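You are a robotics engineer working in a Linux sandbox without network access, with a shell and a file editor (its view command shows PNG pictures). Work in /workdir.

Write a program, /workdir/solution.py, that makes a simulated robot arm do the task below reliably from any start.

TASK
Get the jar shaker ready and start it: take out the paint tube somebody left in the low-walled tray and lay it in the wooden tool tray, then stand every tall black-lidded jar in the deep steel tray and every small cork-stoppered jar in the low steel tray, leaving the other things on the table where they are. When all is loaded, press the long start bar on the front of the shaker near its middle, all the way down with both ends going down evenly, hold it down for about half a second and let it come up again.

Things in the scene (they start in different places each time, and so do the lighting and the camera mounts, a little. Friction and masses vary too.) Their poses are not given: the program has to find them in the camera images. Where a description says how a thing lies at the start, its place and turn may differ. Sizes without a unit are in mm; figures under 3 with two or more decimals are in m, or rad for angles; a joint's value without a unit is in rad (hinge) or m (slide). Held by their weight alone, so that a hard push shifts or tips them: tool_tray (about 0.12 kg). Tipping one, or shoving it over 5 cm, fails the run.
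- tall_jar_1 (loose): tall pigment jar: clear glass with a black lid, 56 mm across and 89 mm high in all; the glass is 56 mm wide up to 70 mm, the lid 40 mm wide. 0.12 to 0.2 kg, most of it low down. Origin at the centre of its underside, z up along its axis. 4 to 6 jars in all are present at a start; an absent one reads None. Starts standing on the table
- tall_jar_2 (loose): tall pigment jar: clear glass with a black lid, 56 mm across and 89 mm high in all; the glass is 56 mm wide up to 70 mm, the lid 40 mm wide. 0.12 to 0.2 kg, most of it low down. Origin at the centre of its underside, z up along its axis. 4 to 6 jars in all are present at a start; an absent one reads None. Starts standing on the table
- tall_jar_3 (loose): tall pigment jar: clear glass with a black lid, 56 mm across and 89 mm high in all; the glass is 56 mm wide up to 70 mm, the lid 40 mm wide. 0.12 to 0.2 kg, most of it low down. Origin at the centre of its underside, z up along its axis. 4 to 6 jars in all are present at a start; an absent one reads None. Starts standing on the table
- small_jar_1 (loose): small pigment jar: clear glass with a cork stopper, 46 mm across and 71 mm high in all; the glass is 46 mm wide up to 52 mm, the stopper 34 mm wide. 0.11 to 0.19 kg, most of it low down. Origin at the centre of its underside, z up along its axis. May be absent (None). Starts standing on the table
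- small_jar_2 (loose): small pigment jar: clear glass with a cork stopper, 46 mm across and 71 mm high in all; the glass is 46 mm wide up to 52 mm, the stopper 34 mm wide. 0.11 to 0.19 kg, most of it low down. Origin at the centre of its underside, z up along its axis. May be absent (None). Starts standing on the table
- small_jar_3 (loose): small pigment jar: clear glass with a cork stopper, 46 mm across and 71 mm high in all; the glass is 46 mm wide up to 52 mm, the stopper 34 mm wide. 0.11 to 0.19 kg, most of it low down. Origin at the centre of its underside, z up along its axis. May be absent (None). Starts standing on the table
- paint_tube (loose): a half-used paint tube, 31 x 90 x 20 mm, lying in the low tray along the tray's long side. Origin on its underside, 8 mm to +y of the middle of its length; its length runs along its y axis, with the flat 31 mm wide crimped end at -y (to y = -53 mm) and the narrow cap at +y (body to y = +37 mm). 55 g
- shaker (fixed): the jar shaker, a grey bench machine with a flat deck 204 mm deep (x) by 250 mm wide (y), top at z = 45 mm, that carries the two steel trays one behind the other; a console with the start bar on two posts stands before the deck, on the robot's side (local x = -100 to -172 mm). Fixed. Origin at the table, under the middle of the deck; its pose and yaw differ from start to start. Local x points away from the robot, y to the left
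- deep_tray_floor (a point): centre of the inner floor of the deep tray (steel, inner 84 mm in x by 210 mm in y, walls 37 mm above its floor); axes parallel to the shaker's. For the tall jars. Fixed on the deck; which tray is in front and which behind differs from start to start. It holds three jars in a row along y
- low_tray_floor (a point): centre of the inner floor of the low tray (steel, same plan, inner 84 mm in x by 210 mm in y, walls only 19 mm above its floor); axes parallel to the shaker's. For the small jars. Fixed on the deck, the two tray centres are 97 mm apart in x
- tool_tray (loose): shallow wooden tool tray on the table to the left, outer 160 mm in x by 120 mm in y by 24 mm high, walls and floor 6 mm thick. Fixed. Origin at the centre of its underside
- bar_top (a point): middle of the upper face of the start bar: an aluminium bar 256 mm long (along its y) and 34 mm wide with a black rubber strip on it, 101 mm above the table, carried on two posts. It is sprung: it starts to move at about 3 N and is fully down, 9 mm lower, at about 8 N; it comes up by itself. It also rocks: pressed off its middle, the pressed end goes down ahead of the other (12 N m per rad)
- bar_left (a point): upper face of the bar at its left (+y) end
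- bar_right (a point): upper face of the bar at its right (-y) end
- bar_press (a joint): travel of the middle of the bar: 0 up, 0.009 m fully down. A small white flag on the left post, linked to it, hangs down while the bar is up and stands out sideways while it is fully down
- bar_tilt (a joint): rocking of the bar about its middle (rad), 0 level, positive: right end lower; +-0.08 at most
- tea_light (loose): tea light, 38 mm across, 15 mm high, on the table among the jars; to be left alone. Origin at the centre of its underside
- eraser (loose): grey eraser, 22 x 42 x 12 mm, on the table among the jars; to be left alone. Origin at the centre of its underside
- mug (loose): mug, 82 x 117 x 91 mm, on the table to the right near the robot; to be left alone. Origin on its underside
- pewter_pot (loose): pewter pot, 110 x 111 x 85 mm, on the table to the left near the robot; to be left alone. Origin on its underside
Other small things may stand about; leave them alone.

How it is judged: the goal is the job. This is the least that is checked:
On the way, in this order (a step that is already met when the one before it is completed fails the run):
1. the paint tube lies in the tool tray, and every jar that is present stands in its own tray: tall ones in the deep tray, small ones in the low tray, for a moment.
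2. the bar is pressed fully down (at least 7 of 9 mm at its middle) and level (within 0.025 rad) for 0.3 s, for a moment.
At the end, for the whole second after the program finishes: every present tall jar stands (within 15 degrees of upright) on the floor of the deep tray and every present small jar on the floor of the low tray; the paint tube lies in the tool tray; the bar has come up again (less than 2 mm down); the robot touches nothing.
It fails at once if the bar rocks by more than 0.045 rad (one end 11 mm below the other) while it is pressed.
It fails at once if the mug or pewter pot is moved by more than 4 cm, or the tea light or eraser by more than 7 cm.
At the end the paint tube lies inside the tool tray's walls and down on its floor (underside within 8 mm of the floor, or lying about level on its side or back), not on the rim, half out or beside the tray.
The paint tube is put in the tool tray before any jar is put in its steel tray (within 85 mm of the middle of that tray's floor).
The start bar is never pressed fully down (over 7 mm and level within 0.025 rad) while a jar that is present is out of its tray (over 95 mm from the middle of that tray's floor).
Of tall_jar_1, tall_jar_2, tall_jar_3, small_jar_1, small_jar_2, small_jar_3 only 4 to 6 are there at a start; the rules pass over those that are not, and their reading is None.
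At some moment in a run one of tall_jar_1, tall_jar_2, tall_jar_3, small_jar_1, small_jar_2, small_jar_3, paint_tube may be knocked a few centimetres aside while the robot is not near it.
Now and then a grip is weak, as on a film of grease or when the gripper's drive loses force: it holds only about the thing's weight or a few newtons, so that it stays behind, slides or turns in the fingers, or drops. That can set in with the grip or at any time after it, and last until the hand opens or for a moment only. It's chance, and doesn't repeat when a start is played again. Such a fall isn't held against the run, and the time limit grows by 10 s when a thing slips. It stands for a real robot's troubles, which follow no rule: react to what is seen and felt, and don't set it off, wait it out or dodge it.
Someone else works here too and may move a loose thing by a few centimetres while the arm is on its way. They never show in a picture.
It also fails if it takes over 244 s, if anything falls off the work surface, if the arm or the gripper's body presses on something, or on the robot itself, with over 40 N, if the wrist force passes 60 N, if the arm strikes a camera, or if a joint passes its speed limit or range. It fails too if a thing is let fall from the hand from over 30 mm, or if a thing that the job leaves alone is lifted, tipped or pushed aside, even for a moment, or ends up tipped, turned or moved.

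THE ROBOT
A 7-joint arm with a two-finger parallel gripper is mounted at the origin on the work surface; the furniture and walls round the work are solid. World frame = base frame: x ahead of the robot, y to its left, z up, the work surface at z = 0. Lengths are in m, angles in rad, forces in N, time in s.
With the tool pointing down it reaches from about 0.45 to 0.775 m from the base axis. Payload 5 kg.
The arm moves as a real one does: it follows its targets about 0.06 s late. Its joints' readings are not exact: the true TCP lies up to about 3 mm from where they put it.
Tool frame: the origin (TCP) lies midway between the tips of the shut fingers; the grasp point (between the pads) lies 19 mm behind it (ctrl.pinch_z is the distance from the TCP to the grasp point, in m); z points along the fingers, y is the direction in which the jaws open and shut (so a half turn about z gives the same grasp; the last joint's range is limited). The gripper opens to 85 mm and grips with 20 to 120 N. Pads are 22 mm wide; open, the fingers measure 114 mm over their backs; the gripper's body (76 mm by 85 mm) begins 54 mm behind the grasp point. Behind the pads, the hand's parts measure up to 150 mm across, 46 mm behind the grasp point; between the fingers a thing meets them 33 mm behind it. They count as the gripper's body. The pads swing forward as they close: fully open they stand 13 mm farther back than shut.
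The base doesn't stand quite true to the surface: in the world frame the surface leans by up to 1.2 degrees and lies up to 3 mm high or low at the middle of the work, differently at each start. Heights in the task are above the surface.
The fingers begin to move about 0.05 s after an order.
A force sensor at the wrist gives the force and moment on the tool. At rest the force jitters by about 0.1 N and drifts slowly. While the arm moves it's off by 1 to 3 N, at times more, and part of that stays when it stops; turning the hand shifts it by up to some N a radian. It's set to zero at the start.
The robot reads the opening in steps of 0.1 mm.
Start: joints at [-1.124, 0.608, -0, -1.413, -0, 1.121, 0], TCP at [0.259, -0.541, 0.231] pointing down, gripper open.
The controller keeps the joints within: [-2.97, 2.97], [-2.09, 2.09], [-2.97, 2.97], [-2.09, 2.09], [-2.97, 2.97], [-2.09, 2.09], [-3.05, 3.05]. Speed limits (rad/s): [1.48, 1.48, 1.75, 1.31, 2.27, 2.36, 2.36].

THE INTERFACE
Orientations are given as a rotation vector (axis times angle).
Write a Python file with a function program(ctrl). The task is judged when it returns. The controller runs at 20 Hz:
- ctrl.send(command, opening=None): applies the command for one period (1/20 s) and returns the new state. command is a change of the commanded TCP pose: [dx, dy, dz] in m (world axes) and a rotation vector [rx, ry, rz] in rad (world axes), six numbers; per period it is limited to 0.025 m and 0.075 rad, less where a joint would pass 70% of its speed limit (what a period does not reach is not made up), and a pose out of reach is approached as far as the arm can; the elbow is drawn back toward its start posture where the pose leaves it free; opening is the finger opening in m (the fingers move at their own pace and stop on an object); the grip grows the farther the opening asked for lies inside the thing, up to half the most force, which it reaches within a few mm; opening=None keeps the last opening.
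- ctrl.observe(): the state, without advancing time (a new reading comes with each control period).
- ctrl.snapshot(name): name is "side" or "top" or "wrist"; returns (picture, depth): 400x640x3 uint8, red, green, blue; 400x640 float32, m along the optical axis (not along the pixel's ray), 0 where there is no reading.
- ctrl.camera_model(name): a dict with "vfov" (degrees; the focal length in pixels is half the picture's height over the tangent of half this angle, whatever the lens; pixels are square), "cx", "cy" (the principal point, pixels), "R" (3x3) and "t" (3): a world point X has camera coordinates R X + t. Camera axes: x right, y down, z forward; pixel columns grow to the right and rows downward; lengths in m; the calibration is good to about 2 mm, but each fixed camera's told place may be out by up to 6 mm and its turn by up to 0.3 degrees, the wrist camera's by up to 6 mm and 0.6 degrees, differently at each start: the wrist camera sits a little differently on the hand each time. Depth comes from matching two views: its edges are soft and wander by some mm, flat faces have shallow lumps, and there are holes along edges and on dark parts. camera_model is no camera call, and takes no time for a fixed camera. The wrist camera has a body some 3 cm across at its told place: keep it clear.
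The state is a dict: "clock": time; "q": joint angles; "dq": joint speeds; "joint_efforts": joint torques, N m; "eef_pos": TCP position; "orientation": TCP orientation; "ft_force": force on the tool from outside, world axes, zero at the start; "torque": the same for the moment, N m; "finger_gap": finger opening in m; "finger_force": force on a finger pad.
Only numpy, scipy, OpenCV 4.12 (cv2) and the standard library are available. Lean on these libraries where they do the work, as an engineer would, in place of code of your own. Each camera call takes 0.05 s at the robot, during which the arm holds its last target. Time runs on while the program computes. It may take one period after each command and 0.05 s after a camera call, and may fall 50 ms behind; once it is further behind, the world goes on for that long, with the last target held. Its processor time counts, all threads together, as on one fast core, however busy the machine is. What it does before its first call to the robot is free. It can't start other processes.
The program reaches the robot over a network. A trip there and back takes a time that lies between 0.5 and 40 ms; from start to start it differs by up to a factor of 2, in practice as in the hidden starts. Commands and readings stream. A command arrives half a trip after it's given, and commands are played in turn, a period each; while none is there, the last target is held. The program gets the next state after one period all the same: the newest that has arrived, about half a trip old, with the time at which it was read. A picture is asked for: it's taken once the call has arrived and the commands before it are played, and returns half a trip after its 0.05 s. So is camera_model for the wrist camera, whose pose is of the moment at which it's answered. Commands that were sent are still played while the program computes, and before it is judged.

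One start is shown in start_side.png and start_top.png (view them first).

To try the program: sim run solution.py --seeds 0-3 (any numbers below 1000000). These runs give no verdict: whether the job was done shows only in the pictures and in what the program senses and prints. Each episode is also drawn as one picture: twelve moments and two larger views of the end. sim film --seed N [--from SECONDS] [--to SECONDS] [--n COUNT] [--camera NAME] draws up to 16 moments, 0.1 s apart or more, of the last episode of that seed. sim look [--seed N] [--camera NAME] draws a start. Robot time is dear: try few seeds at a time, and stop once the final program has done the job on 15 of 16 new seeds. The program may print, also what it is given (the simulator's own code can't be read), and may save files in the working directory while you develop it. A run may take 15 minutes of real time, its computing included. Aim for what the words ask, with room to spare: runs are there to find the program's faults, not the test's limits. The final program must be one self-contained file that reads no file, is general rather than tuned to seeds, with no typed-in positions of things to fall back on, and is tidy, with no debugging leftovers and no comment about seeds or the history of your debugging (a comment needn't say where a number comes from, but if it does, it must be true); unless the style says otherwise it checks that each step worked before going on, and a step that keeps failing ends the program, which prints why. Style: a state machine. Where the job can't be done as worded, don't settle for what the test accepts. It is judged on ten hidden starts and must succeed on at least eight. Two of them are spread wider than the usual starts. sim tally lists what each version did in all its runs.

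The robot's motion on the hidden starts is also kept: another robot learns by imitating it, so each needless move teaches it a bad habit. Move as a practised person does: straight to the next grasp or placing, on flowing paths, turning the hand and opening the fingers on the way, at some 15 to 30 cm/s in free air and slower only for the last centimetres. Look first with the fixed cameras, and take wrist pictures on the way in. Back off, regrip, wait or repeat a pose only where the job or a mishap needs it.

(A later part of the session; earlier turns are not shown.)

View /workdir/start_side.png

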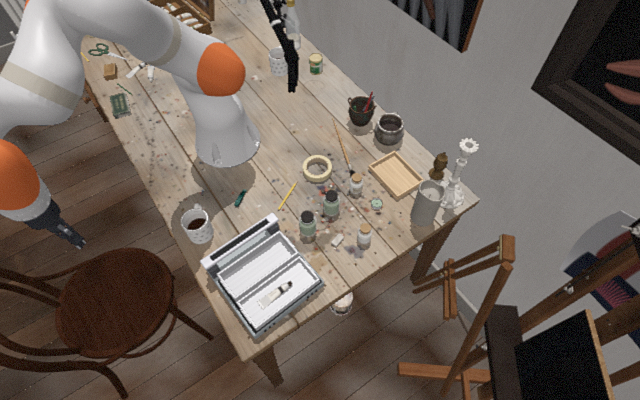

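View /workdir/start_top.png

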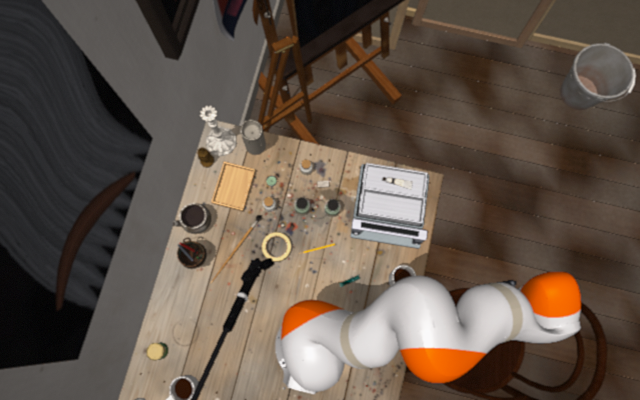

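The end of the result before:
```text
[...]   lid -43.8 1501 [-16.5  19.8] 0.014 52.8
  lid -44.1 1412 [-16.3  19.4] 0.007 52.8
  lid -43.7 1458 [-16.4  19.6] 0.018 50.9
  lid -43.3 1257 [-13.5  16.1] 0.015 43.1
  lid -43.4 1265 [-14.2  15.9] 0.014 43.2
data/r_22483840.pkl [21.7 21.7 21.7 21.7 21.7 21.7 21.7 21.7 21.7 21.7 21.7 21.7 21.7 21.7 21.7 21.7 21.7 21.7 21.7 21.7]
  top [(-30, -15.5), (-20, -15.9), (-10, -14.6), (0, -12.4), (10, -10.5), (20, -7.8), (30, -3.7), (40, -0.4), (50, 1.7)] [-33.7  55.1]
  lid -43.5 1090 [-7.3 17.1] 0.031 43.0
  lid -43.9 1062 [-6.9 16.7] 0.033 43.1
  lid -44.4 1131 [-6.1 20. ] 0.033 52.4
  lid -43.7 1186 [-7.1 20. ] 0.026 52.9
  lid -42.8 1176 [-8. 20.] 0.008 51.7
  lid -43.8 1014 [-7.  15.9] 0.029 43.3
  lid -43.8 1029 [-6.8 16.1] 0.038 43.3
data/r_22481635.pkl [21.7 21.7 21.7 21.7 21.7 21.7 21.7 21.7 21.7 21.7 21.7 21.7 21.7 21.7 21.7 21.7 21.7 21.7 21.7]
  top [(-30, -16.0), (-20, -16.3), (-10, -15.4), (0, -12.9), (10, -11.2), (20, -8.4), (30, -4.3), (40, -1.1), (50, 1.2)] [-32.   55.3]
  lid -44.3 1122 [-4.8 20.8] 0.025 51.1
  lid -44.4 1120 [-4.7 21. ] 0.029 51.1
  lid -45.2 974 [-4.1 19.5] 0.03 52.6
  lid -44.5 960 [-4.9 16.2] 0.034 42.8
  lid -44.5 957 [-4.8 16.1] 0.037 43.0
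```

```bash
cd /workdir; python3 tr.py data/r_22490269.pkl 4 4.7; python3 sn.py data/r_22493930.pkl 20 40 side top
```

View /workdir/pics/w.png

```text
carry_tube  4.00 [ 532.4 -144.1   71.4] -92 [ 533.1 -144.1   71.3] v 163 [-0.3 -0.8 -3.3] op 0.0 gap 21.4 ff 58.6
carry_tube  4.05 [ 532.4 -144.1   79.6] -92 [ 533.2 -144.1   78.8] v 196 [-0.5  0.5 -4. ] op 0.0 gap 21.4 ff 58.6
carry_tube  4.10 [ 532.4 -144.1   89.4] -92 [ 533.4 -144.    87.9] v 189 [ 0.5 -0.9 -2.3] op 0.0 gap 21.4 ff 58.6
carry_tube  4.15 [ 532.2 -142.8   98.7] -92 [ 533.5 -143.2   97.3] v 168 [-0.4 -3.7  0.8] op 0.0 gap 21.4 ff 58.6
carry_tube  4.20 [ 531.3 -138.2  105.7] -92 [ 533.  -140.1  105.4] v 177 [ 0.9 -3.3  0.8] op 0.0 gap 21.4 ff 58.6
carry_tube  4.25 [ 530.  -131.2  111. ] -91 [ 532.1 -134.2  111.5] v 207 [ 0.4 -2.8 -0.9] op 0.0 gap 21.4 ff 58.6
carry_tube  4.30 [ 528.3 -121.9  115.1] -91 [ 530.6 -125.8  116.1] v 242 [ 1.3 -2.5 -2.1] op 0.0 gap 21.4 ff 58.6
carry_tube  4.35 [ 526.2 -110.4  118.2] -91 [ 528.7 -115.1  119.6] v 272 [ 0.1 -1.7 -0.8] op 0.0 gap 21.4 ff 58.6
carry_tube  4.40 [523.7 -97.2 120.2] -90 [ 526.4 -102.5  122.1] v 276 [-0.2 -0.9  0.7] op 0.0 gap 18.8 ff 55.3
carry_tube  4.45 [521.2 -83.6 121.3] -89 [523.9 -89.1 123.6] v 276 [-0.2 -1.1 -0.1] op 0.0 gap 18.8 ff 55.2
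carry_tube  4.50 [518.7 -70.1 121.8] -87 [521.4 -75.4 124.3] v 275 [ 0.2  0.4 -0.4] op 0.0 gap 18.8 ff 55.2
carry_tube  4.55 [516.1 -56.6 121.8] -86 [518.8 -61.8 124.5] v 274 [ 0.1  1.7 -2.4] op 0.0 gap 18.8 ff 55.2
carry_tube  4.60 [513.6 -43.1 121.8] -84 [516.3 -48.3 124.6] v 273 [ 0.1  0.4 -1.7] op 0.0 gap 18.8 ff 55.2
carry_tube  4.65 [511.1 -29.7 121.8] -82 [513.8 -34.9 124.6] v 272 [ 2.1  0.  -1. ] op 0.0 gap 18.8 ff 55.2
carry_tube  4.70 [508.7 -16.3 121.8] -80 [511.3 -21.5 124.6] v 271 [ 0.9  0.  -0.5] op 0.0 gap 18.8 ff 55.2
```

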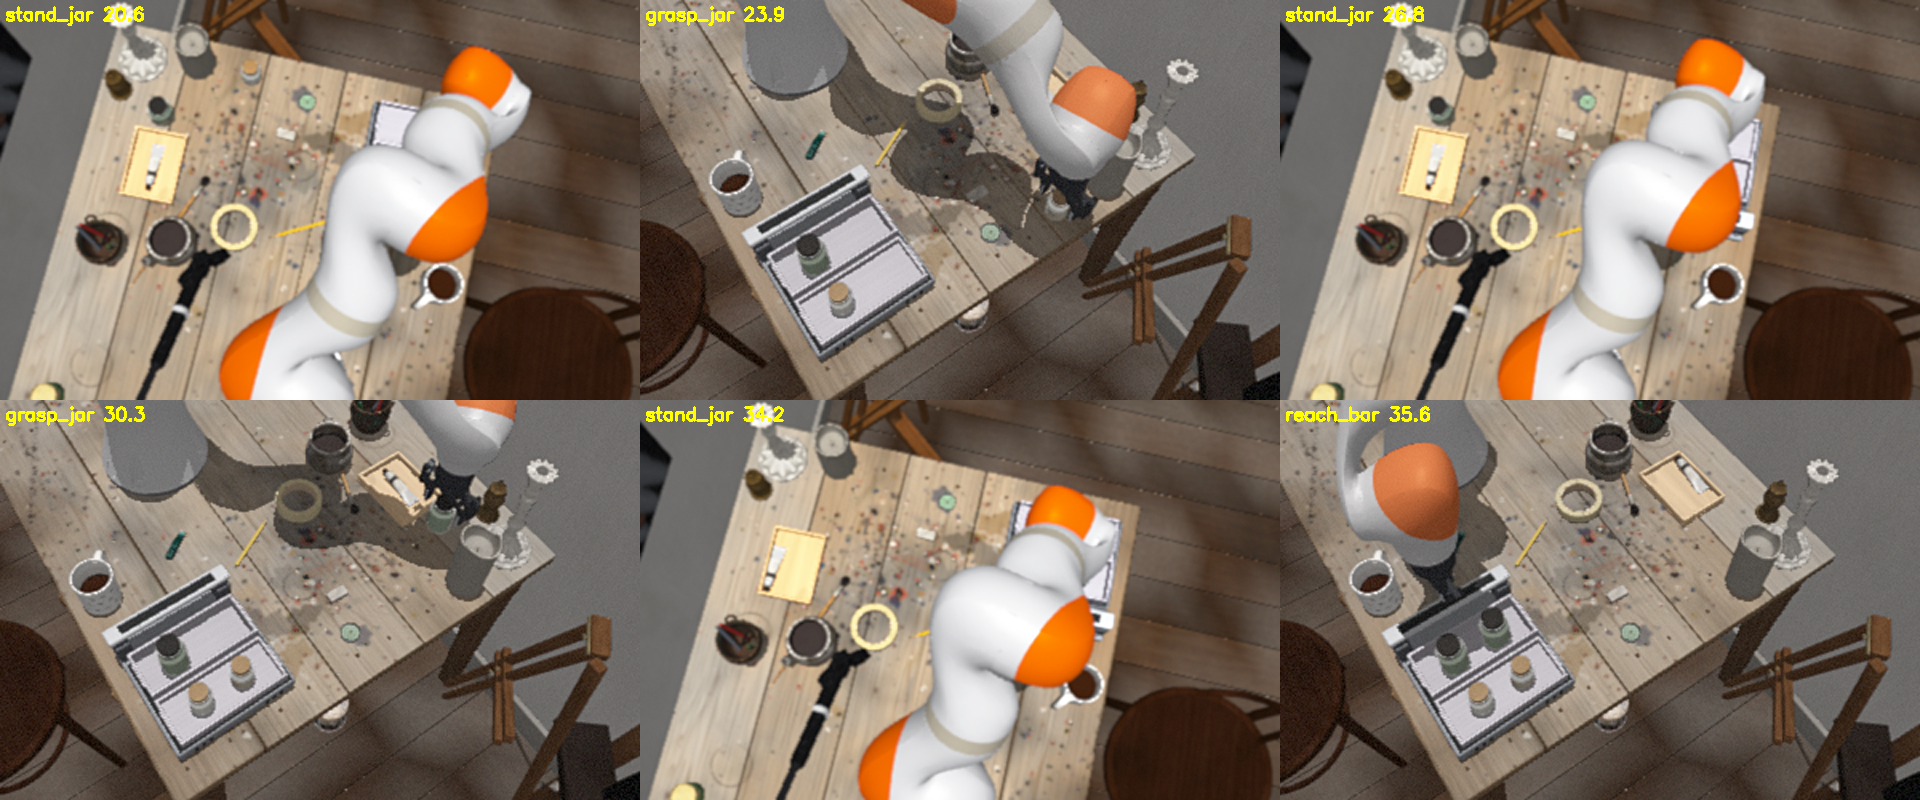

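```bash
cd /workdir; cp dev.py x.py; cat >> x.py <<'E'
def HOOK(job,state):
    arm=job.arm
    if state.__name__ in('carry_tube','carry_jar'):
        g=arm.gap; out=[]
        for d in (4,3,2,1.5,1,.5,0,-.5,-1,-1.5,-2,-3):
            arm.opening=g-d/1000; arm.hold(.2); out.append((d,round(arm.gap*1000,1),round(arm.state['finger_force'],1)))
            if arm.state['finger_force']<8: break
        print(state.__name__,round(g*1000,1),out)
        if state.__name__=='carry_jar':
            while arm.state['finger_force']<21: arm.opening-=.0002; arm.hold(.15)
            out=[]
            for i in range(40):
                arm.step(raised(arm.pose,-.00015)); out.append(round(arm.force[2]))
                if arm.force[2]>42: break
            print(arm.state['finger_force'],out); arm.follow(line(arm.pose,raised(arm.pose,.005)))
            raise Failure('done')
        arm.opening=0; arm.hold(.2)
    return state
E
sim run x.py --seeds 4
```

```text
seed 4: ran (19.17 s, 0.22 s of it while the program computed)
  peaks (forces smoothed over 0.04 s; joint_speed as a share of its limit): {'wrist_N': 43.36, 'joint_speed': 0.4}
  printed:
    found 1 tall and 3 small jars
    carry_tube 21.5 [(4, 21.5, 58.6), (3, 21.5, 58.6), (2, 21.5, 58.6), (1.5, 21.5, 58.6), (1, 21.5, 58.6), (0.5, 21.5, 58.6), (0, 21.8, 53.7), (-0.5, 22.3, 43.1), (-1, 22.6, 33.0), (-1.5, 23.1, 23.6), (-2, 23.6, 15.2), (-3, 24.6, 2.7)]
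    carry_jar 52.8 [(4, 52.8, 62.9), (3, 52.8, 62.9), (2, 52.8, 62.9), (1.5, 52.8, 62.9), (1, 52.8, 62.9), (0.5, 52.8, 62.9), (0, 53.0, 57.8), (-0.5, 53.4, 43.6), (-1, 53.8, 30.1), (-1.5, 54.3, 17.4), (-2, 54.8, 6.4)]
    26.178931814501993 [-1, -1, -1, -1, -1, -1, -1, -1, -1, -1, -2, -1, -1, -1, -1, -1, -1, -1, -1, 4, 8, 11, 15, 18, 22, 25, 28, 32, 35, 39, 42]
    stopped: done
    data/r_22505370.pkl clean, 10 states
    end: [('s', -118, 228), ('s', -49, 258)]
seed 4 drawn, picture: /workdir/pics/film_21_4.png
1 run
```

```bash
cd /workdir; python3 - <<'E'
exec(open('ed.py').read())
rep("""# From the tube's balance point to the end of its cap and to its crimped end.
TUBE_CAP_END, TUBE_CRIMP_END, TUBE_GRIP = 0.047, 0.063, 0.003
""","""# The tube is held at its balance point. From there: the distance to either end, and its
# thickness at places along it (positive toward the cap). TUBE_GRIP is as a jar's grip.
TUBE_CAP_END, TUBE_CRIMP_END, TUBE_GRIP = 0.047, 0.063, 0.002
TUBE_PROFILE = ((-0.05, -0.04, -0.02, 0.0, 0.015, 0.03, 0.04), (0.0025, 0.0045, 0.012, 0.0167, 0.02, 0.0197, 0.017))
""")
rep("from dataclasses import dataclass","from dataclasses import dataclass\nfrom itertools import product")
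rep('''# --------------------------------------------------------------------- scene

@dataclass(eq=False)
class Jar:
    kind: Kind
    xy: np.ndarray

''','''def fit_fallen_jar(points, kinds):
    """The jar of one of the given kinds that best fits a group of points, or None."""
    points = thinned(points, 300)

    def in_jar_frame(p):
        axis = np.r_[np.cos(p[4]) * unit(p[3]), np.sin(p[4])]
        along = (points - p[:3]) @ axis
        return axis, along, np.linalg.norm(points - p[:3] - np.outer(along, axis), axis=1)

    fits = []
    heading = long_axis(points[:, :2])[1]
    for kind, turn, slope in product(kinds, (0, np.pi / 2), (0, -0.8, 0.8)):
        start = np.r_[points.mean(0) - [0, 0, 0.7 * kind.radius], heading + turn, slope]
        fit = least_squares(lambda p: in_jar_frame(p)[2] - kind.radius, start, loss="cauchy", f_scale=0.0015,
                            x_scale=[0.01, 0.01, 0.01, 0.3, 0.3], max_nfev=25)
        fits.append((fit.cost, kind, fit.x))
    _, kind, p = min(fits, key=lambda fit: fit[0])
    axis, along, out = in_jar_frame(p)
    glass = np.abs(out - kind.radius) < 0.002
    if glass.mean() < 0.35:
        return None
    ends, glass_ends = np.percentile(along, [1, 99]), np.percentile(along[glass], [2, 98])
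    if ends[1] - glass_ends[1] < glass_ends[0] - ends[0]:
        return FallenJar(kind, p[:3] + axis * ends[0], -axis)
    return FallenJar(kind, p[:3] + axis * ends[1], axis)


# --------------------------------------------------------------------- scene

@dataclass(eq=False)
class Jar:
    """A standing jar."""
    kind: Kind
    xy: np.ndarray


@dataclass
class FallenJar:
    """A jar that lies or leans: the middle of its lid's face, and its axis from foot to lid."""
    kind: Kind
    top: np.ndarray
    axis: np.ndarray

''')
rep("""        self.clutter = self.find_clutter(views)
""","""        self.clutter = self.find_clutter(views)
        self.far_edge = np.percentile(points[np.abs(points[:, 2]) < 0.008, 0], 99)
        self.unknown = np.zeros((0, 3))
""")
rep("parts = [self.clutter, at_height(","parts = [self.clutter, self.unknown,\n                 at_height(")
rep("    def obstacles(self, but=None):",'''    def missing(self):
        """The kinds of which fewer jars are known to stand than there are."""
        return [k for k in KINDS if sum(j.kind is k for j in self.jars) < self.count[k]]

    def slot(self, kind, but=None):
        """Where along its tray the next jar goes (None if nowhere), and the room per jar still to come.

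        The jars share the tray's length evenly, and the far end is filled first.
        """
        inside = [j for j in self.jars if j is not but and self.in_tray(j.xy, kind)]
        end = TRAY_HALF[1] + kind.radius
        edges = np.sort([-end, end] + [self.tray(kind).local(j.xy)[1] for j in inside])
        gaps = np.diff(edges)
        shares = np.ones(len(gaps))
        for _ in range(max(self.count[kind] - sum(j.kind is kind for j in inside), 1)):
            shares[np.argmax(gaps / (shares + 1))] += 1
        room = (gaps / shares)[shares > 1].min() - 2 * kind.radius
        if room > LEAST_ROOM:
            first = np.argmax(shares > 1)
            return edges[first] + gaps[first] / shares[first], room
        widest = gaps.argmax()
        pitch = min(gaps[widest] / 2, 2 * kind.radius + 2 * LEAST_ROOM)
        if pitch < 2 * kind.radius + LEAST_ROOM:
            return None, room
        return (end - pitch if 0 < widest == len(gaps) - 1 else edges[widest] + pitch), room

    def obstacles(self, but=None):''')
rep("CONSOLE_HALF, CONSOLE_TOP =","LEAST_ROOM = 0.004      # between a jar going into a tray and its neighbours\nCONSOLE_HALF, CONSOLE_TOP =")
rep("""            if sum(j.kind is jar.kind for j in self.jars) < self.count[jar.kind]:""","""            if jar.kind in self.missing():""")
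rep("    def find_tube(self, view, near, reach, margin):",'''    def note_strays(self, view):
        """Count as obstacles, until the next wrist view, the unknown things that reach up to the fingers."""
        tall = [thinned(g.points, 300) for g in self.strays(view.only(view.points[:, 2] > 0.03), 0.005)]
        self.unknown = np.vstack([np.zeros((0, 3))] + tall)

    def find_fallen(self, view, margin):
        """Groups of stray points that are of a jar's size, the largest first."""
        groups = [g for g in self.strays(view, margin) if 0.001 < g.area.sum() < 0.012
                  and np.percentile(g.points[:, 2] - self.ground(g.points), 90) > 0.035]
        return [g.points for g in sorted(groups, key=lambda g: -g.area.sum())]

    def tube_at_rest(self, tube):
        """Whether both ends of the tube are inside the tool tray's walls."""
        ends = tube.table([[TUBE_CAP_END - 0.012, 0], [0.012 - TUBE_CRIMP_END, 0]])
        return outside(self.tool_tray.local(ends), TOOL_TRAY_HALF - TOOL_TRAY_WALL).max() < 0

    def find_tube(self, view, near, reach, margin):''')

# hand
rep('''def hand_blocks(gap, load=None):
    """The hand seen from below, as blocks (x, y, half x, half y, rounding, height over the TCP)."""''','''def hand_blocks(gap, load=None, pitch=0.0):
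    """The hand seen from below, as blocks (x, y, half x, half y, rounding, height over the TCP)."""''')
rep("""    return blocks + ([load] if load else [])
""",'''    if abs(pitch) > 0.01:
        blocks = [leaning(block, pitch) for block in blocks]
    return blocks + ([load] if load else [])


def leaning(block, pitch):
    """The upright block that covers one that leans with the hand."""
    x, y, half_x, half_y, rounding, bottom = block
    half = half_x + rounding
    corners = np.array(list(product((x - half, x + half), (bottom, 1.7 * bottom + 0.025))))
    ahead, up = (corners @ np.array([unit(-pitch), unit(np.pi / 2 - pitch)])).T
    return (ahead.max() + ahead.min()) / 2, y, np.ptp(ahead) / 2, half_y + rounding, 0, up.min()
''')
between("def joint_angles(poses):","class Arm:",'''def joint_angles(poses):
    """Joints 1, 2, 4, 5, 6 and 7 with the elbow straight up, and the distance from shoulder to wrist."""
    upper, fore, shoulder, hand = 0.42, 0.40, 0.36, 0.30
    tool = tool_turn(poses)
    x, y, up = (poses[:, :3] - tool.apply([0, 0, hand]) - [0, 0, shoulder]).T
    turn, out = np.arctan2(y, x), np.hypot(x, y)
    reach = np.hypot(out, up)
    elbow = np.arccos(np.clip((reach ** 2 - upper ** 2 - fore ** 2) / (2 * upper * fore), -1, 1))
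    lean = np.arctan2(out, up) - np.arctan2(fore * np.sin(elbow), upper + fore * np.cos(elbow))
    wrist = (Rotation.from_euler("ZY", np.column_stack([turn, lean + elbow])).inv() * tool).as_matrix()
    twist, flex = np.arctan2(wrist[:, 1, 2], wrist[:, 0, 2]), np.arccos(wrist[:, 2, 2].clip(-1, 1))
    plain = turn - poses[:, 3]
    spin = plain + wrap(np.arctan2(-wrist[:, 2, 1], wrist[:, 2, 0]) - plain)
    return np.column_stack([turn, lean, elbow, twist, flex, spin]), reach


def reachable(poses):
    joints, reach = joint_angles(poses)
    wrist_free = (joints[:, 4] > 0.4) & (joints[:, 4] < 2.0) & (np.abs(joints[:, 5]) < 2.8)
    return (reach > 0.414) & (reach < 0.805) & wrist_free


def usable(pose, blocks, obstacles, room):
    return reachable(pose[None])[0] and clearance(pose[None], blocks, obstacles)[0] > room


''')
rep("""    return Rotation.from_euler("ZYX", [pose[3], pose[4], np.pi])""","""    return Rotation.from_euler("ZY", pose[..., 3:]) * Rotation.from_euler("X", np.pi)""")
rep("[1.48, 1.48, 1.31, 2.36, 2.36]","[1.48, 1.48, 1.31, 2.27, 2.36, 2.36]")
between("    def touch_down(self","    def await_fingers",'''    def slipping(self):
        return self.gap < self.held_gap - 0.003 or self.state["finger_force"] < 0.3

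    def touch_down(self, goal, within=0.03, speed=0.16):
        """Lower the load until it is felt to stand. False if it slipped or met something on the way.

        The grip is eased for the last stretch, so that a load that hangs low slides back in the fingers.
        """
        path = descent(self.pose, raised(goal, 0.002), within)
        firm = self.state["finger_force"] > 45
        eased = (np.argmax(path[:, 2] < goal[2] + 0.04), self.gap + 0.0013) if firm else None
        bumped = self.bump()
        if not self.follow(path, speed, 0.01, eased, lambda: bumped() or self.slipping()):
            if self.slipping() or self.pose[2] > goal[2] + 0.008:
                self.opening = 0.0
                return False
        else:
            self.step(raised(self.pose, -0.0005))
            before = self.force[2]
            while self.pose[2] > goal[2] - 0.006 and self.force[2] - before < 2.5:
                before = min(before, (before + self.force[2]) / 2)
                self.step(raised(self.pose, -0.0004))
        self.pose = raised(self.pose, 0.0006)
        self.velocity = np.zeros(5)
        return True

''')
rep("self.opening = self.gap\n","self.opening = self.held_gap = self.gap\n")
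rep("""        own = (local[:, 2] < 0.006) & (np.abs(local[:, 0]) < 0.04) & (np.abs(local[:, 1]) < 0.08)
""","""        own = (local[:, 2] < below) & (np.abs(local[:, 0]) < 0.075) & (np.abs(local[:, 1]) < 0.08)
        own &= (local[:, 2] < 0.006) & (np.abs(local[:, 0]) < 0.04) | (np.abs(local[:, 1]) < 0.03) & (below > 0.006)
""")
rep("    def look(self):","    def look(self, below=0.006):")
rep('''those points go to in_hand, in the tool frame."""''','''those points go to in_hand, in the tool frame.

        below is how far past the TCP the load may reach.
        """''')

between("# ------------------------------------------------------------------- the job","def flatten",'''# ------------------------------------------------------------------- the job

class Job:
    """Each state is a method that returns the next state, or None when the job is done.

    survey -> choose -> reach_tube, grasp_tube, carry_tube, lay_tube -> choose
                     -> reach_jar, grasp_jar, carry_jar, stand_jar   -> choose
                     -> reach_bar, press_bar
    After a mishap:  check_load, search, shift_tube, park_jar, reach_fallen, right_jar, lay_out_jar
    """
    LOOK_SPEED = 0.065
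    PRESS_FORCE = 12
    ATTEMPTS = 5

    def __init__(self, ctrl):
        self.ctrl = ctrl
        self.cameras = [Camera(ctrl.camera_model(name), 1) for name in FIXED_CAMERAS]
        self.arm = self.scene = self.planes = None
        self.shaker_checked = False
        self.tube = None            # the tube's frame, while it is still to be moved
        self.jar = None             # the standing jar being moved
        self.fallen = None          # the fallen jar being moved
        self.spot = None            # where a fallen jar was seen
        self.hang = 0.0             # how far the load reaches below the TCP
        self.goal = None
        self.bar_up = None          # the bar's height and slope before it is pressed
        self.setbacks = {}

    def run(self):
        state = self.survey
        while state:
            state = state()

    def setback(self, what):
        self.setbacks[what] = self.setbacks.get(what, 0) + 1
        print(f"{self.arm.state['clock']:.1f} s: {what}")
        if self.setbacks[what] >= self.ATTEMPTS:
            raise Failure(f"{what}, {self.ATTEMPTS} times")

    # ---- looking

    def fixed_view(self, name):
        index = FIXED_CAMERAS.index(name)
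        camera = self.cameras[index]
        view = camera.view(self.ctrl.snapshot(name), camera.turn, camera.place)
        flatten(view, self.planes[index])
        view.points[:, :2] += self.scene.camera_shifts()[index]
        return view

    def wrist_view(self, below=0.006):
        """A wrist view, by which the table frame's height is also set right for this spot."""
        view = self.arm.look(below)
        near = thinned(view.points[distance(view.points, self.arm.pose) < 0.12], 3000)
        rise = near[:, 2] - self.scene.ground(near)
        rise = rise[np.abs(rise) < 0.014]
        if len(rise) > 100:
            error = peak(rise, 0.0015)
            self.arm.relevel(error)
            view.points[:, 2] -= error
        return view

    def check_jars(self, view, tolerance):
        """Bring the places of the jars, other than one in the fingers, up to date."""
        seen = self.scene.find_jars(view)
        self.scene.update_jars([j for j in seen if distance(j.xy, self.arm.pose) > 0.025], tolerance)

    def measure_jar(self):
        """Set hang from the held jar's lid in the last wrist view. Returns its offset along the tool's x."""
        kind, points = self.jar.kind, self.arm.in_hand
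        points = points[(np.abs(points[:, 1]) < 0.008) & (points[:, 2] > -0.056)]
        lid = points[np.abs(points[:, 0]) < 0.01]
        if len(lid) < 20:
            return 0.0
        top = peak(lid[:, 2], 0.0015)
        self.hang = top + kind.height
        edge = np.percentile(points[np.abs(points[:, 2] - top) < 0.003, 0], 98)
        return np.clip(edge - kind.lid_radius, -0.01, 0.01)

    def measure_tube(self):
        """How far the two ends of the tube's underside lie past the TCP in the last wrist view, or None."""
        points = self.arm.in_hand
        along = points[:, 0] * self.cap_side()
        ridge = (np.abs(points[:, 1]) < 0.004) & (points[:, 2] > -0.045) & (along > -0.045) & (along < 0.032)
        if ridge.sum() < 30 or np.ptp(along[ridge]) < 0.03:
            return None
        underside = np.polyfit(along[ridge], points[ridge, 2] + np.interp(along[ridge], *TUBE_PROFILE), 1)
        return np.polyval(underside, [-TUBE_CRIMP_END, TUBE_CAP_END])

    # ---- moving

    def travel(self, goal, opening=None, load=None):
        """Arch over to a point above the goal, arriving on the way down. False if cut short."""
        arm = self.arm
        blocks = [block for pitch in {arm.pose[4], goal[4]}
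                  for block in hand_blocks(max(arm.gap, opening or 0), load, pitch)]
        path, clear = arch(arm.pose, goal, blocks, self.scene.obstacles())
        bumped = arm.bump(18)
        if arm.follow(path, end_speed=self.LOOK_SPEED, opening=None if opening is None else (clear, opening),
                      stop=lambda: bumped() or bool(load and arm.slipping())):
            return True
        if bumped():
            self.back_off("the hand met something on its way")
        else:
            arm.brake()
        return False

    def back_off(self, what):
        arm = self.arm
        arm.step(arm.pose - arm.velocity * 0.12)
        arm.follow(line(arm.pose, raised(arm.pose, 0.03)), 0.15)
        self.setback(what)

    def grasp(self, goal, within, narrowest, widest):
        """Go down and shut the fingers; while they move, check on the trays. True if the thing is firmly held."""
        arm = self.arm
        if not arm.follow(descent(arm.pose, goal, within), 0.16, stop=arm.bump()):
            self.back_off("the fingers met something on the way down")
            return False
        wide = arm.opening
        for _ in range(2):
            arm.opening = 0.0
            arm.hold(0.05)
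            if self.jar:
                self.check_jars(self.fixed_view("side"), 0.008)
            arm.await_fingers(rise=0.0002 if self.tube else 0.001)
            arm.held_gap = arm.gap
            fits = narrowest < arm.gap < widest
            if fits and arm.state["finger_force"] > 20:
                return True
            arm.opening = wide
            arm.await_fingers()
            if not fits:
                break
            self.setback("the grip is weak")
            arm.follow(line(arm.pose, goal), 0.05)
        self.back_off("the fingers got no hold")
        return False

    def release(self, extra):
        self.arm.opening = min(self.arm.gap + extra, 0.085)
        self.arm.hold(0.05)

    def free_spot(self, z, pitch, load, then=None):
        """The nearest pose at which a load can be put on the open table (and taken up again by then(pose))."""
        scene, here = self.scene, self.arm.pose
        steps = np.arange(-0.36, 0.37, 0.03)
        poses = np.array([pose_at(here[:2] + [x, y], z, here[3] + turn, pitch)
                          for x, y, turn in product(steps, steps, np.radians(np.arange(-180, 181, 30)))])
        poses = poses[(poses[:, 0] > AREA_LOW[0] + 0.1) & (poses[:, 0] < scene.far_edge - 0.06)
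                      & (poses[:, 1] > scene.shaker.xy[1]) & (scene.ground(poses) == 0)]
        poses = poses[reachable(poses)]
        blocks, obstacles = hand_blocks(0.085, load, pitch), scene.obstacles()
        for pose in poses[np.argsort(distance(poses, here) + 0.06 * np.abs(poses[:, 3] - here[3]))]:
            if clearance(pose[None], blocks, obstacles)[0] > 0.012 and (then is None or then(pose)):
                return pose
        raise Failure("there is no free place on the table")

    # ---- states: what to do next

    def survey(self):
        views = [c.view(self.ctrl.snapshot(name), c.turn, c.place) for name, c in zip(FIXED_CAMERAS, self.cameras)]
        self.planes = [fit_surface(v.points) for v in views]
        for view, plane in zip(views, self.planes):
            flatten(view, plane)
        self.scene = scene = Scene(views)
        self.arm = Arm(self.ctrl, np.mean(self.planes, 0))
        tray = scene.tray(SMALL)
        seen = [t for t in (scene.find_tube(v, tray.xy, 0.1, 0.006) for v in views) if t]
        self.tube = seen[-1] if seen else Frame(tray.xy, tray.yaw + np.pi / 2)
        print(f"found {scene.count[TALL]} tall and {scene.count[SMALL]} small jars")
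        return self.choose

    def choose(self):
        scene = self.scene
        self.jar = self.fallen = None
        if self.tube:
            return self.reach_tube
        if scene.missing():
            return self.search
        waiting = [j for j in scene.jars if not scene.in_tray(j.xy, j.kind)]
        if not waiting:
            return self.reach_bar
        nearest = sorted(waiting, key=lambda j: distance(j.xy, scene.shaker.xy))
        self.jar = next((j for j in nearest if self.jar_grasp(j)[1] > 0.006), nearest[0])
        kind = self.jar.kind
        placed = [j for j in scene.jars if scene.in_tray(j.xy, kind)]
        if placed and scene.slot(kind)[1] <= LEAST_ROOM:
            self.setback("a jar in a tray stands in the way of the next")
            self.jar = max(placed, key=lambda j: (j.kind is not kind, scene.slot(kind, but=j)[1]))
        return self.reach_jar

    def search(self):
        """Find the tube and the jars afresh: from here, or else with the arm out of the cameras' way."""
        scene, arm = self.scene, self.arm
        self.jar = self.fallen = None
        arm.opening = 0.075
        arm.follow(line(arm.pose, pose_at(arm.pose, max(arm.pose[2], scene.ground(arm.pose) + 0.14), *arm.pose[3:])))
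        for aside in (False, True):
            if aside:
                self.travel(pose_at(scene.shaker.table([BAR_X, -0.2]), 0.24, scene.shaker.yaw - np.pi / 2))
            arm.hold(0.4)
            views = [self.wrist_view()] + [self.fixed_view(name) for name in reversed(FIXED_CAMERAS)]
            margins = (0.002, 0.006, 0.006)
            seen = scene.merge_jars(views)
            if aside:
                scene.jars = seen
                scene.tool_tray = find_tool_tray(views[1:])
            else:
                scene.update_jars(seen, 0.008)
            if self.tube:
                tubes = [scene.find_tube(v, self.tube.xy, 0.5, m) for v, m in zip(views, margins)]
                if any(tubes):
                    tube = next(filter(None, tubes))
                    self.tube = None if scene.tube_at_rest(tube) else tube
                    return self.choose
            elif not scene.missing():
                return self.choose
            else:
                groups = [g for v, m in zip(views, margins) for g in scene.find_fallen(v, m)
                          if aside or v is views[0]]
                if groups:
                    self.spot = np.r_[groups[0][:, :2].mean(0), groups[0][:, 2].max()]
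                    return self.reach_fallen
        self.setback("the tube is nowhere to be seen" if self.tube else "a jar is nowhere to be seen")
        return self.search

    def check_load(self):
        """A carry was cut short: go on if the thing is still held, else look for it."""
        arm = self.arm
        arm.opening = 0.0
        arm.await_fingers()
        if arm.gap < 0.008:
            self.setback("the load slipped out of the fingers")
            return self.search
        slid, arm.held_gap = arm.gap < arm.held_gap - 0.003, arm.gap
        self.setback("the load moved in the fingers")
        if self.tube:
            return self.carry_tube
        if self.fallen:
            return self.lay_out_jar
        arm.look(0.1)
        self.measure_jar()
        return self.park_jar if slid and self.scene.ground(arm.pose) == 0 else self.carry_jar

    # ---- states: the paint tube

    def cap_side(self):
        return np.sign(np.cos(self.tube.yaw - self.arm.pose[3]))

    def tube_grasp(self):
        """Jaws across the tube, whichever way round needs the smaller turn."""
        yaw = self.arm.pose[3] + wrap(self.tube.yaw - self.arm.pose[3], np.pi)
        poses = np.array([pose_at(self.tube.xy, self.scene.ground(self.tube.xy) + TUBE_GRIP, yaw + turn)
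                          for turn in (0, np.pi, -np.pi)])
        return poses[reachable(poses).argmax()]

    def reach_tube(self):
        scene = self.scene
        if not self.travel(raised(self.tube_grasp(), 0.09), 0.044):
            return self.reach_tube
        view = self.wrist_view()
        if not self.shaker_checked:
            scene.refine_shaker(view)
            self.shaker_checked = True
        tube = scene.find_tube(view, self.tube.xy, 0.12, 0.002)
        if not tube:
            self.setback("the tube is not where it was")
            return self.search
        self.tube = tube
        return self.grasp_tube

    def grasp_tube(self):
        """Take the widest opening, and the least step aside, with which the fingers clear the walls."""
        centred, obstacles = self.tube_grasp(), self.scene.obstacles()
        for opening, aside in ((0.044, 0), (0.038, 0), (0.038, 0.003), (0.038, -0.003), (0.038, 0.005), (0.038, -0.005)):
            goal = centred + np.r_[self.tube.axes()[1] * aside, 0, 0, 0]
            if clearance(goal[None], hand_blocks(opening), obstacles)[0] > 0.002:
                self.arm.opening = opening
                self.hang = TUBE_GRIP
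                return self.carry_tube if self.grasp(goal, 0.055, 0.012, 0.036) else self.reach_tube
        self.setback("there is no room for a finger beside the tube")
        return self.shift_tube

    def shift_tube(self):
        """Rest the shut fingertips on the tube and slide it away from what it lies against."""
        arm, obstacles = self.arm, self.scene.obstacles()
        grasp = self.tube_grasp()
        steps = np.array([np.r_[self.tube.axes()[1] * d, 0, 0, 0] for d in (0.015, -0.015, 0.025, -0.025)])
        step = steps[clearance(grasp + steps, hand_blocks(0.044), obstacles, 0.005).argmax()]
        crest = pose_at(self.tube.table([0.012, 0]), grasp[2] - TUBE_GRIP + max(TUBE_PROFILE[1]), grasp[3])
        arm.opening = 0.0
        arm.follow(descent(arm.pose, raised(crest, 0.003), 0.04), 0.1, stop=arm.bump())
        arm.hold(0.2)
        free = arm.force[2]
        while arm.force[2] - free < 3 and arm.pose[2] > crest[2] - 0.005:
            arm.step(raised(arm.pose, -0.00015))
        for _ in range(30):
            arm.step(raised(arm.pose + step / 30, np.clip(8e-6 * (arm.force[2] - free - 8), -2e-4, 4e-4)))
        self.tube.xy = self.tube.xy + step[:2]
        return self.reach_tube

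    def tube_rest(self):
        """Where to lay the tube: along the tool tray and near its middle, with room for the hand."""
        tray, yaw = self.scene.tool_tray, self.arm.pose[3]
        middle = (TUBE_CAP_END - TUBE_CRIMP_END) / 2 * self.cap_side()
        along = yaw + wrap(tray.yaw - yaw, np.pi)
        options = np.array(list(product((0, np.pi, -np.pi), (0, -0.25, 0.25, -0.5, 0.5),
                                        (0, -0.008, 0.008), (0, -0.012, 0.012))))
        poses = np.array([pose_at(tray.table([x, y]) - middle * unit(along + flip + turn),
                                  TOOL_TRAY_WALL + self.hang, along + flip + turn) for flip, turn, x, y in options])
        cost = 0.1 * np.abs(poses[:, 3] - yaw) + np.abs(options) @ [0, 1, 15, 15]
        within_reach = reachable(poses)
        if not within_reach.any():
            raise Failure("the tool tray is out of reach")
        poses, cost = poses[within_reach], cost[within_reach]
        blocks = hand_blocks(0.034, (middle, 0, 0.056, 0.016, 0, -self.hang))
        return poses[np.argmin(cost - 150 * clearance(poses, blocks, self.scene.obstacles(), 0.012))]

    def carry_tube(self):
        arm, scene = self.arm, self.scene
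        start = arm.pose
        arrived = self.travel(raised(self.tube_rest(), 0.08), load=(0, 0, TUBE_CRIMP_END, 0.016, 0, -self.hang - 0.01))
        self.tube = Frame(arm.pose[:2], self.tube.yaw + arm.pose[3] - start[3])
        if not arrived:
            return self.check_load
        view = self.wrist_view(0.06)
        if not scene.refine_tool_tray(view):
            self.setback("the tool tray is not where it was")
            scene.tool_tray = find_tool_tray([self.fixed_view(name) for name in FIXED_CAMERAS])
            return self.carry_tube
        self.check_jars(view, 0)
        scene.note_strays(view)
        return self.lay_tube

    def lay_tube(self):
        arm = self.arm
        ends = self.measure_tube()
        self.hang = 0.03 if ends is None else max(ends.max(), TUBE_GRIP)
        shifted = self.hang > TUBE_GRIP + 0.003
        start, goal = arm.pose, self.tube_rest()
        landed = arm.touch_down(goal, 0.05, 0.06 if shifted else 0.16)
        self.tube = Frame(arm.pose[:2], self.tube.yaw + arm.pose[3] - start[3])
        if not landed:
            if not arm.slipping():
                self.back_off("the tube met something above the tool tray")
            return self.check_load
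        self.release(0.012)
        arm.look(0.06)
        arm.await_fingers()
        ends = self.measure_tube()
        if ends is None or np.abs(arm.pose[2] - ends - TOOL_TRAY_WALL).max() > 0.006:
            self.setback("the tube is not seen flat on the tool tray's floor")
            return self.search
        self.tube = None
        return self.choose

    # ---- states: the jars

    def jar_opening(self, jar):
        cramped = self.scene.ground(jar.xy) > DECK_TOP
        return 2 * jar.kind.radius + (0.012 if cramped else 0.022)

    def jar_grasp(self, jar, yaw=None):
        """The roomy grasp nearest to the given yaw (by default the one for the trays), and its room."""
        yaw = self.scene.shaker.yaw - np.pi / 2 if yaw is None else yaw
        blocks, obstacles = hand_blocks(self.jar_opening(jar)), self.scene.obstacles(but=jar)
        low = pose_at(jar.xy, self.scene.ground(jar.xy) + jar.kind.grip, yaw)
        if usable(low, blocks, obstacles, 0.013):
            return low, 0.013
        changes = np.array([(0, 0, up, turn, 0) for up in (0, 0.012) for turn in np.radians(np.arange(-180, 181, 12))])
        changes = changes[reachable(low + changes)]
        if not len(changes):
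            raise Failure(f"a {jar.kind.name} is out of reach")
        room = clearance(low + changes, blocks, obstacles, 0.013)
        best = np.argmin(0.5 * np.abs(changes[:, 3]) + 80 * changes[:, 2] - 200 * room + 5 * (room < 0.003))
        return low + changes[best], room[best]

    def reach_jar(self):
        scene, arm, jar = self.scene, self.arm, self.jar
        above = self.jar_grasp(jar)[0]
        above[2] = scene.ground(jar.xy) + jar.kind.height + 0.045
        if not self.travel(above, self.jar_opening(jar)):
            return self.reach_jar
        view = self.wrist_view()
        seen = scene.find_jars(view)
        scene.update_jars(seen, 0)
        if not any(j.xy is jar.xy for j in seen):
            self.setback("a jar is not where it was")
            scene.jars.remove(jar)
            return self.search
        scene.note_strays(view)
        self.goal, room = self.jar_grasp(jar, arm.pose[3])
        if room < 0:
            self.setback("there is no room for the fingers beside a jar")
            return self.choose
        if distance(self.goal, arm.pose) > 0.02 or abs(self.goal[3] - arm.pose[3]) > 0.45:
            self.setback("a jar, or a thing beside it, has been moved")
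            return self.reach_jar
        return self.grasp_jar

    def grasp_jar(self):
        jar, kind = self.jar, self.jar.kind
        base = self.scene.ground(jar.xy)
        above_lid = self.arm.pose[2] - base - kind.height
        if not self.grasp(self.goal, above_lid + 0.01, 2 * kind.lid_radius + 0.003, 2 * kind.radius + 0.004):
            return self.reach_jar
        self.scene.jars.remove(jar)
        self.hang = self.goal[2] - base
        return self.carry_jar

    def jar_load(self):
        return 0, 0, 0, 0, self.jar.kind.radius, -self.hang

    def jar_rest(self):
        """The pose that stands the held jar in its tray, or None if there is no room."""
        tray, y = self.scene.tray(self.jar.kind), self.scene.slot(self.jar.kind)[0]
        return None if y is None else pose_at(tray.table([0, y]), TRAY_FLOOR + self.hang, tray.yaw - np.pi / 2)

    def carry_jar(self):
        scene, kind = self.scene, self.jar.kind
        rest = self.jar_rest()
        if rest is None:
            self.setback("there is no room in the tray")
            return self.park_jar
        shared = any(scene.in_tray(j.xy, kind) for j in scene.jars)
        if not self.travel(raised(rest, (kind.height if shared else kind.wall) + 0.015), load=self.jar_load()):
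            return self.check_load
        self.check_jars(self.wrist_view(self.hang + 0.005), 0)
        return self.stand_jar

    def stand_jar(self):
        offset = self.measure_jar()
        goal = self.jar_rest()
        if goal is None or distance(goal, self.arm.pose) > 0.015:
            self.setback("a jar in the tray has been moved")
            return self.carry_jar
        self.jar.xy = goal[:2].copy()
        goal[:2] -= offset * unit(goal[3])
        return self.put_down_jar(goal)

    def park_jar(self):
        """Stand the held jar on the table, to take it again later."""
        goal = self.free_spot(self.hang, 0.0, self.jar_load())
        if distance(goal, self.arm.pose) > 0.001 and not self.travel(raised(goal, 0.02), load=self.jar_load()):
            return self.check_load
        self.jar.xy = goal[:2]
        return self.put_down_jar(goal)

    def put_down_jar(self, goal):
        arm = self.arm
        if not arm.touch_down(goal, 0.02):
            if not arm.slipping():
                self.back_off("a jar met something on its way down")
            return self.check_load
        self.scene.jars.append(self.jar)
        self.release(2 * self.jar.kind.radius + 0.009 - arm.gap)
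        self.check_jars(self.fixed_view("top"), 0.012)
        arm.await_fingers()
        arm.resync()
        return self.choose

    # ---- states: a jar that has fallen over

    def fallen_grasp(self, jar, pitch, from_top=0.034, flip=0.0):
        """Jaws across the jar, with the camera on the side of its foot unless flipped."""
        point = jar.top - jar.axis * from_top
        yaw = np.arctan2(-jar.axis[1], -jar.axis[0]) + flip
        natural = np.arctan2(point[1], point[0])
        pose = np.r_[point, natural + wrap(yaw - natural), pitch]
        pose[:3] += tool_turn(pose).apply([0, 0, 0.011])
        return pose

    def righting_grasp(self, jar, obstacles):
        """A grasp from which a turn about the jaws' axis stands the jar up, or None."""
        turn = np.arccos(jar.axis[2])
        for pitch in np.radians([0, -20, -45]):
            pose = self.fallen_grasp(jar, pitch)
            blocks = hand_blocks(2 * jar.kind.radius + 0.018, pitch=pitch)
            if pitch + turn < np.radians(52) and usable(pose, blocks, obstacles, 0.006):
                return pose
        return None

    def reach_fallen(self):
        """Take a fallen jar so that it can be stood up or, failing that, moved to where it can."""
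        scene, arm = self.scene, self.arm
        if not self.travel(pose_at(self.spot, self.spot[2] + 0.08, scene.shaker.yaw - np.pi / 2), 0.085):
            return self.reach_fallen
        arm.hold(0.2)
        view = self.wrist_view()
        scene.update_jars(scene.find_jars(view), 0)
        if not scene.missing():
            return self.choose
        groups = [g for g in scene.find_fallen(view, 0.002) if distance(g.mean(0), self.spot) < 0.08]
        self.fallen = jar = fit_fallen_jar(groups[0], scene.missing()) if groups else None
        if not jar:
            self.setback("no fallen jar is seen here")
            return self.search
        middle = jar.top - jar.axis * jar.kind.height / 2
        scene.note_strays(view.only(distance(view.points, middle) > 0.06))
        obstacles = scene.obstacles()
        goal, following, radius = self.righting_grasp(jar, obstacles), self.right_jar, jar.kind.radius
        opening = 2 * radius + 0.018
        if goal is None:
            holds = product(((jar.kind.radius, 0.04), (jar.kind.lid_radius, 0.008)), (0.018, 0.008), (0, np.pi))
            for (radius, from_top), extra, flip in holds:
                goal, opening = self.fallen_grasp(jar, 0.0, from_top, flip), 2 * radius + extra
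                if usable(goal, hand_blocks(opening), obstacles, 0.001):
                    break
            else:
                raise Failure(f"a fallen {jar.kind.name} lies where the fingers cannot get at it")
            following = self.lay_out_jar
        self.goal = goal
        if not (self.travel(raised(goal, 0.06), opening)
                and self.grasp(goal, 0.01, 2 * radius - 0.009, 2 * radius + 0.005)):
            return self.reach_fallen
        return following

    def move_fallen(self, goal):
        """Carry the held fallen jar to the goal and let it go there."""
        arm = self.arm
        if not (self.travel(raised(goal, 0.04), load=(0, 0, 0.05, 0, 0.03, -0.075))
                and arm.touch_down(raised(goal, 0.003), 0.01, 0.04)):
            return False
        self.release(0.03)
        arm.await_fingers()
        arm.resync()
        arm.follow(line(arm.pose, raised(arm.pose, 0.08)), 0.15)
        return True

    def right_jar(self):
        jar = self.fallen
        pitch = self.goal[4] + np.arccos(jar.axis[2])
        height = jar.kind.height - 0.034
        goal = self.free_spot(height - 0.011 * np.cos(pitch), pitch, (0, 0, 0.01, 0, jar.kind.radius, -height))
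        if not self.move_fallen(goal):
            return self.check_load
        self.scene.jars.append(Jar(jar.kind, goal[:2] + 0.011 * np.sin(pitch) * unit(goal[3])))
        return self.choose

    def lay_out_jar(self):
        """Lay the held jar flat on the open table, turned so that it can be stood up from there."""
        jar, grasp, obstacles = self.fallen, self.goal, self.scene.obstacles()
        to_tool = tool_turn(grasp).inv()
        top, axis = to_tool.apply(jar.top - grasp[:3]), to_tool.apply(jar.axis)
        pitch = -np.arctan(axis[2] / axis[0])

        def laid(pose):
            return FallenJar(jar.kind, pose[:3] + tool_turn(pose).apply(top), tool_turn(pose).apply(axis))

        height = jar.kind.radius - laid(pose_at((0, 0), 0, 0, pitch)).top[2]
        goal = self.free_spot(height, pitch, (0, 0, 0.06, 0, jar.kind.radius, -height),
                              lambda pose: self.righting_grasp(laid(pose), obstacles) is not None)
        if not self.move_fallen(goal):
            return self.check_load
        self.spot = np.r_[goal[:2], 2 * jar.kind.radius]
        self.setback("a fallen jar had to be moved before it could be stood up")
        return self.reach_fallen

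    # ---- states: the start bar

    def reach_bar(self):
        """Go to the middle of the bar and make sure, from there, that all is loaded."""
        scene = self.scene
        self.goal = pose_at(scene.shaker.table([BAR_X, 0]), BAR_TOP, scene.shaker.yaw - np.pi / 2)
        if not self.travel(raised(self.goal, 0.025), 0.0):
            return self.reach_bar
        close = self.wrist_view()
        self.bar_up = scene.measure_bar(close) or (BAR_TOP, 0.0)
        view = self.fixed_view("side")
        scene.jars = scene.merge_jars([view])
        if scene.missing():
            scene.jars = scene.merge_jars([close, view])
        if scene.missing() or not all(scene.in_tray(j.xy, j.kind) for j in scene.jars):
            self.setback("not every jar is seen in its tray")
            return self.choose
        tube = scene.find_tube(view, scene.tool_tray.xy, 0.15, 0.006)
        if tube and not scene.tube_at_rest(tube):
            self.setback("the tube is not seen in the tool tray")
            self.tube = tube
            return self.search
        return self.press_bar

    def press_bar(self):
        """Push the bar onto its stop, hold it there and let it up. The stop is hard: it is met at a creep."""
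        arm, scene = self.arm, self.scene
        top, slope = self.bar_up
        arm.follow(descent(arm.pose, raised(self.goal, top - BAR_TOP + 0.001), 0.02), 0.1, 0.016, stop=arm.bump())
        free = arm.usual_force[2]
        touch = arm.height()
        while arm.force[2] - free < 2 and arm.state["finger_force"] < 0.5 and arm.height() > top - 0.003:
            touch = arm.height()
            arm.step(raised(arm.pose, -0.0008))
        while arm.force[2] - free < self.PRESS_FORCE and arm.pose[2] > touch - BAR_TRAVEL - 0.005:
            left = arm.pose[2] - (touch - BAR_TRAVEL)
            arm.step(raised(arm.pose, -np.clip(0.7 * left, 0.00015, 0.0015)))
        arm.step(raised(arm.pose, 0.00018))
        down = scene.measure_bar(arm.look()) or (top - (touch - arm.height()), slope)
        for _ in range(5):
            arm.step(raised(arm.pose, np.clip(4e-6 * (arm.force[2] - free - self.PRESS_FORCE), -1e-4, 1e-4)))
        arm.follow(line(arm.pose, raised(self.goal, 0.04)), 0.15)
        travel, rock = top - down[0], down[1] - slope
        if travel < 0.0075 or abs(rock) > 0.02:
            self.setback("the bar did not go down fully and evenly")
            return self.reach_bar
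        after = scene.measure_bar(arm.look())
        if after and after[0] < top - 0.003:
            raise Failure("the bar has not come up again")
        print(f"done: the bar went down {travel * 1000:.1f} mm, rocked {rock:.3f} rad and came up again")
        return None


''')
done()
E
sim run dev.py --seeds 4,6,7,8 2>&1 || sim run dev.py --seeds 6-9
```

```text
seed 4: ran (36.63 s, 0.33 s of it while the program computed)
  peaks (forces smoothed over 0.04 s; joint_speed as a share of its limit): {'wrist_N': 20.72, 'joint_speed': 0.5}
  printed:
    found 1 tall and 3 small jars
    done: the bar went down 9.6 mm, rocked -0.001 rad and came up again
    data/r_22535294.pkl clean, 29 states
    end: [('t', 2, -1), ('s', 2, -66), ('s', 2, -2), ('s', 2, 61)]
seed 6: ran (48.12 s, 0.28 s of it while the program computed)
  peaks (forces smoothed over 0.04 s; joint_speed as a share of its limit): {'wrist_N': 19.87, 'joint_speed': 0.47}; upsets: ['tall_jar_1 knocked at 18.6 s']
  printed:
    found 3 tall and 3 small jars
    45.5 s: a jar, or a thing beside it, has been moved
    46.1 s: a jar, or a thing beside it, has been moved
    46.3 s: a jar, or a thing beside it, has been moved
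    46.5 s: a jar, or a thing beside it, has been moved
    46.6 s: a jar, or a thing beside it, has been moved
    stopped: a jar, or a thing beside it, has been moved, 5 times
    data/r_22536532.pkl survey@0.0 choose@0.5 reach_tube@0.5 grasp_tube@2.7 carry_tube@3.8 lay_tube@7.0 choose@8.2 reach_jar@8.2 grasp_jar@10.7 carry_jar@11.8 stand_jar@13.7 choose@14.8 reach_jar@14.8 grasp_jar@17.0 carry_jar@18.1 stand_jar@19.9 choose@21.3 reach_jar@21.3 grasp_jar@23.6 carry_jar@24.8 stand_jar@27.3 choose@28.4 reach_jar@28.4 grasp_jar@31.0 carry_jar@32.1 stand_jar@34.2 choose@35.6 reach_jar@35.6 grasp_jar@37.9 carry_jar@39.0 stand_jar@41.4 choose@42.7 reach_jar@42.7 reach_jar@45.5 reach_jar@46.1 reach_jar@46.3 reach_jar@46.5
    end: [('t', 5, -68), ('t', 6, -1), ('t', 5, 67), ('s', -69, 564), ('s', 4, -67), ('s', 3, -1)]
seed 7: ran (49.48 s, 0.29 s of it while the program computed)
  peaks (forces smoothed over 0.04 s; joint_speed as a share of its limit): {'wrist_N': 24.57, 'joint_speed': 0.53}; upsets: ['small_jar_1 knocked at 33.5 s']
  printed:
    found 2 tall and 3 small jars
    26.6 s: the load moved in the fingers
    done: the bar went down 9.5 mm, rocked -0.002 rad and came up again
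    data/r_22539448.pkl survey@0.0 choose@0.4 reach_tube@0.4 grasp_tube@2.6 carry_tube@3.7 lay_tube@6.2 choose@9.2 reach_jar@9.2 grasp_jar@13.2 carry_jar@14.3 stand_jar@16.2 choose@17.1 reach_jar@17.1 grasp_jar@18.9 carry_jar@19.9 stand_jar@21.8 choose@22.8 reach_jar@22.8 grasp_jar@24.9 carry_jar@26.0 check_load@26.5 park_jar@26.6 choose@27.8 reach_jar@27.8 grasp_jar@28.5 carry_jar@29.6 stand_jar@31.2 choose@32.5 reach_jar@32.5 grasp_jar@34.3 carry_jar@35.4 stand_jar@37.2 choose@38.5 reach_jar@38.5 grasp_jar@40.5 carry_jar@41.6 stand_jar@43.4 choose@44.6 reach_bar@44.6 press_bar@45.9
    end: [('t', 0, -43), ('t', 3, 47), ('s', -10, -14), ('s', 1, -61), ('s', -1, 57)]
seed 8: ran (44.54 s, 0.27 s of it while the program computed)
  peaks (forces smoothed over 0.04 s; joint_speed as a share of its limit): {'wrist_N': 21.64, 'joint_speed': 0.56}; upsets: ['tall_jar_1 was moved 16 mm at 9.6 s', 'small_jar_2 knocked at 14.0 s']
  printed:
    found 3 tall and 2 small jars
    10.3 s: a jar, or a thing beside it, has been moved
    done: the bar went down 9.6 mm, rocked -0.002 rad and came up again
    data/r_22537634.pkl survey@0.0 choose@0.4 reach_tube@0.4 grasp_tube@2.6 carry_tube@3.6 lay_tube@6.3 choose@8.2 reach_jar@8.2 reach_jar@10.3 grasp_jar@10.8 carry_jar@11.9 stand_jar@13.7 choose@14.9 reach_jar@14.9 grasp_jar@16.7 carry_jar@17.8 stand_jar@19.5 choose@20.9 reach_jar@20.9 grasp_jar@22.7 carry_jar@23.8 stand_jar@25.6 choose@26.6 reach_jar@26.6 grasp_jar@28.8 carry_jar@29.8 stand_jar@31.4 choose@32.9 reach_jar@32.9 grasp_jar@35.1 carry_jar@36.2 stand_jar@38.4 choose@39.7 reach_bar@39.7 press_bar@41.0
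    end: [('t', 2, 65), ('t', 1, 2), ('t', 1, -64), ('s', 1, 42), ('s', -1, -44)]
seed 4 drawn, picture: /workdir/pics/film_25_4.png
seed 6 drawn, picture: /workdir/pics/film_25_6.png
seed 7 drawn, picture: /workdir/pics/film_25_7.png
seed 8 drawn, picture: /workdir/pics/film_25_8.png
4 run
```

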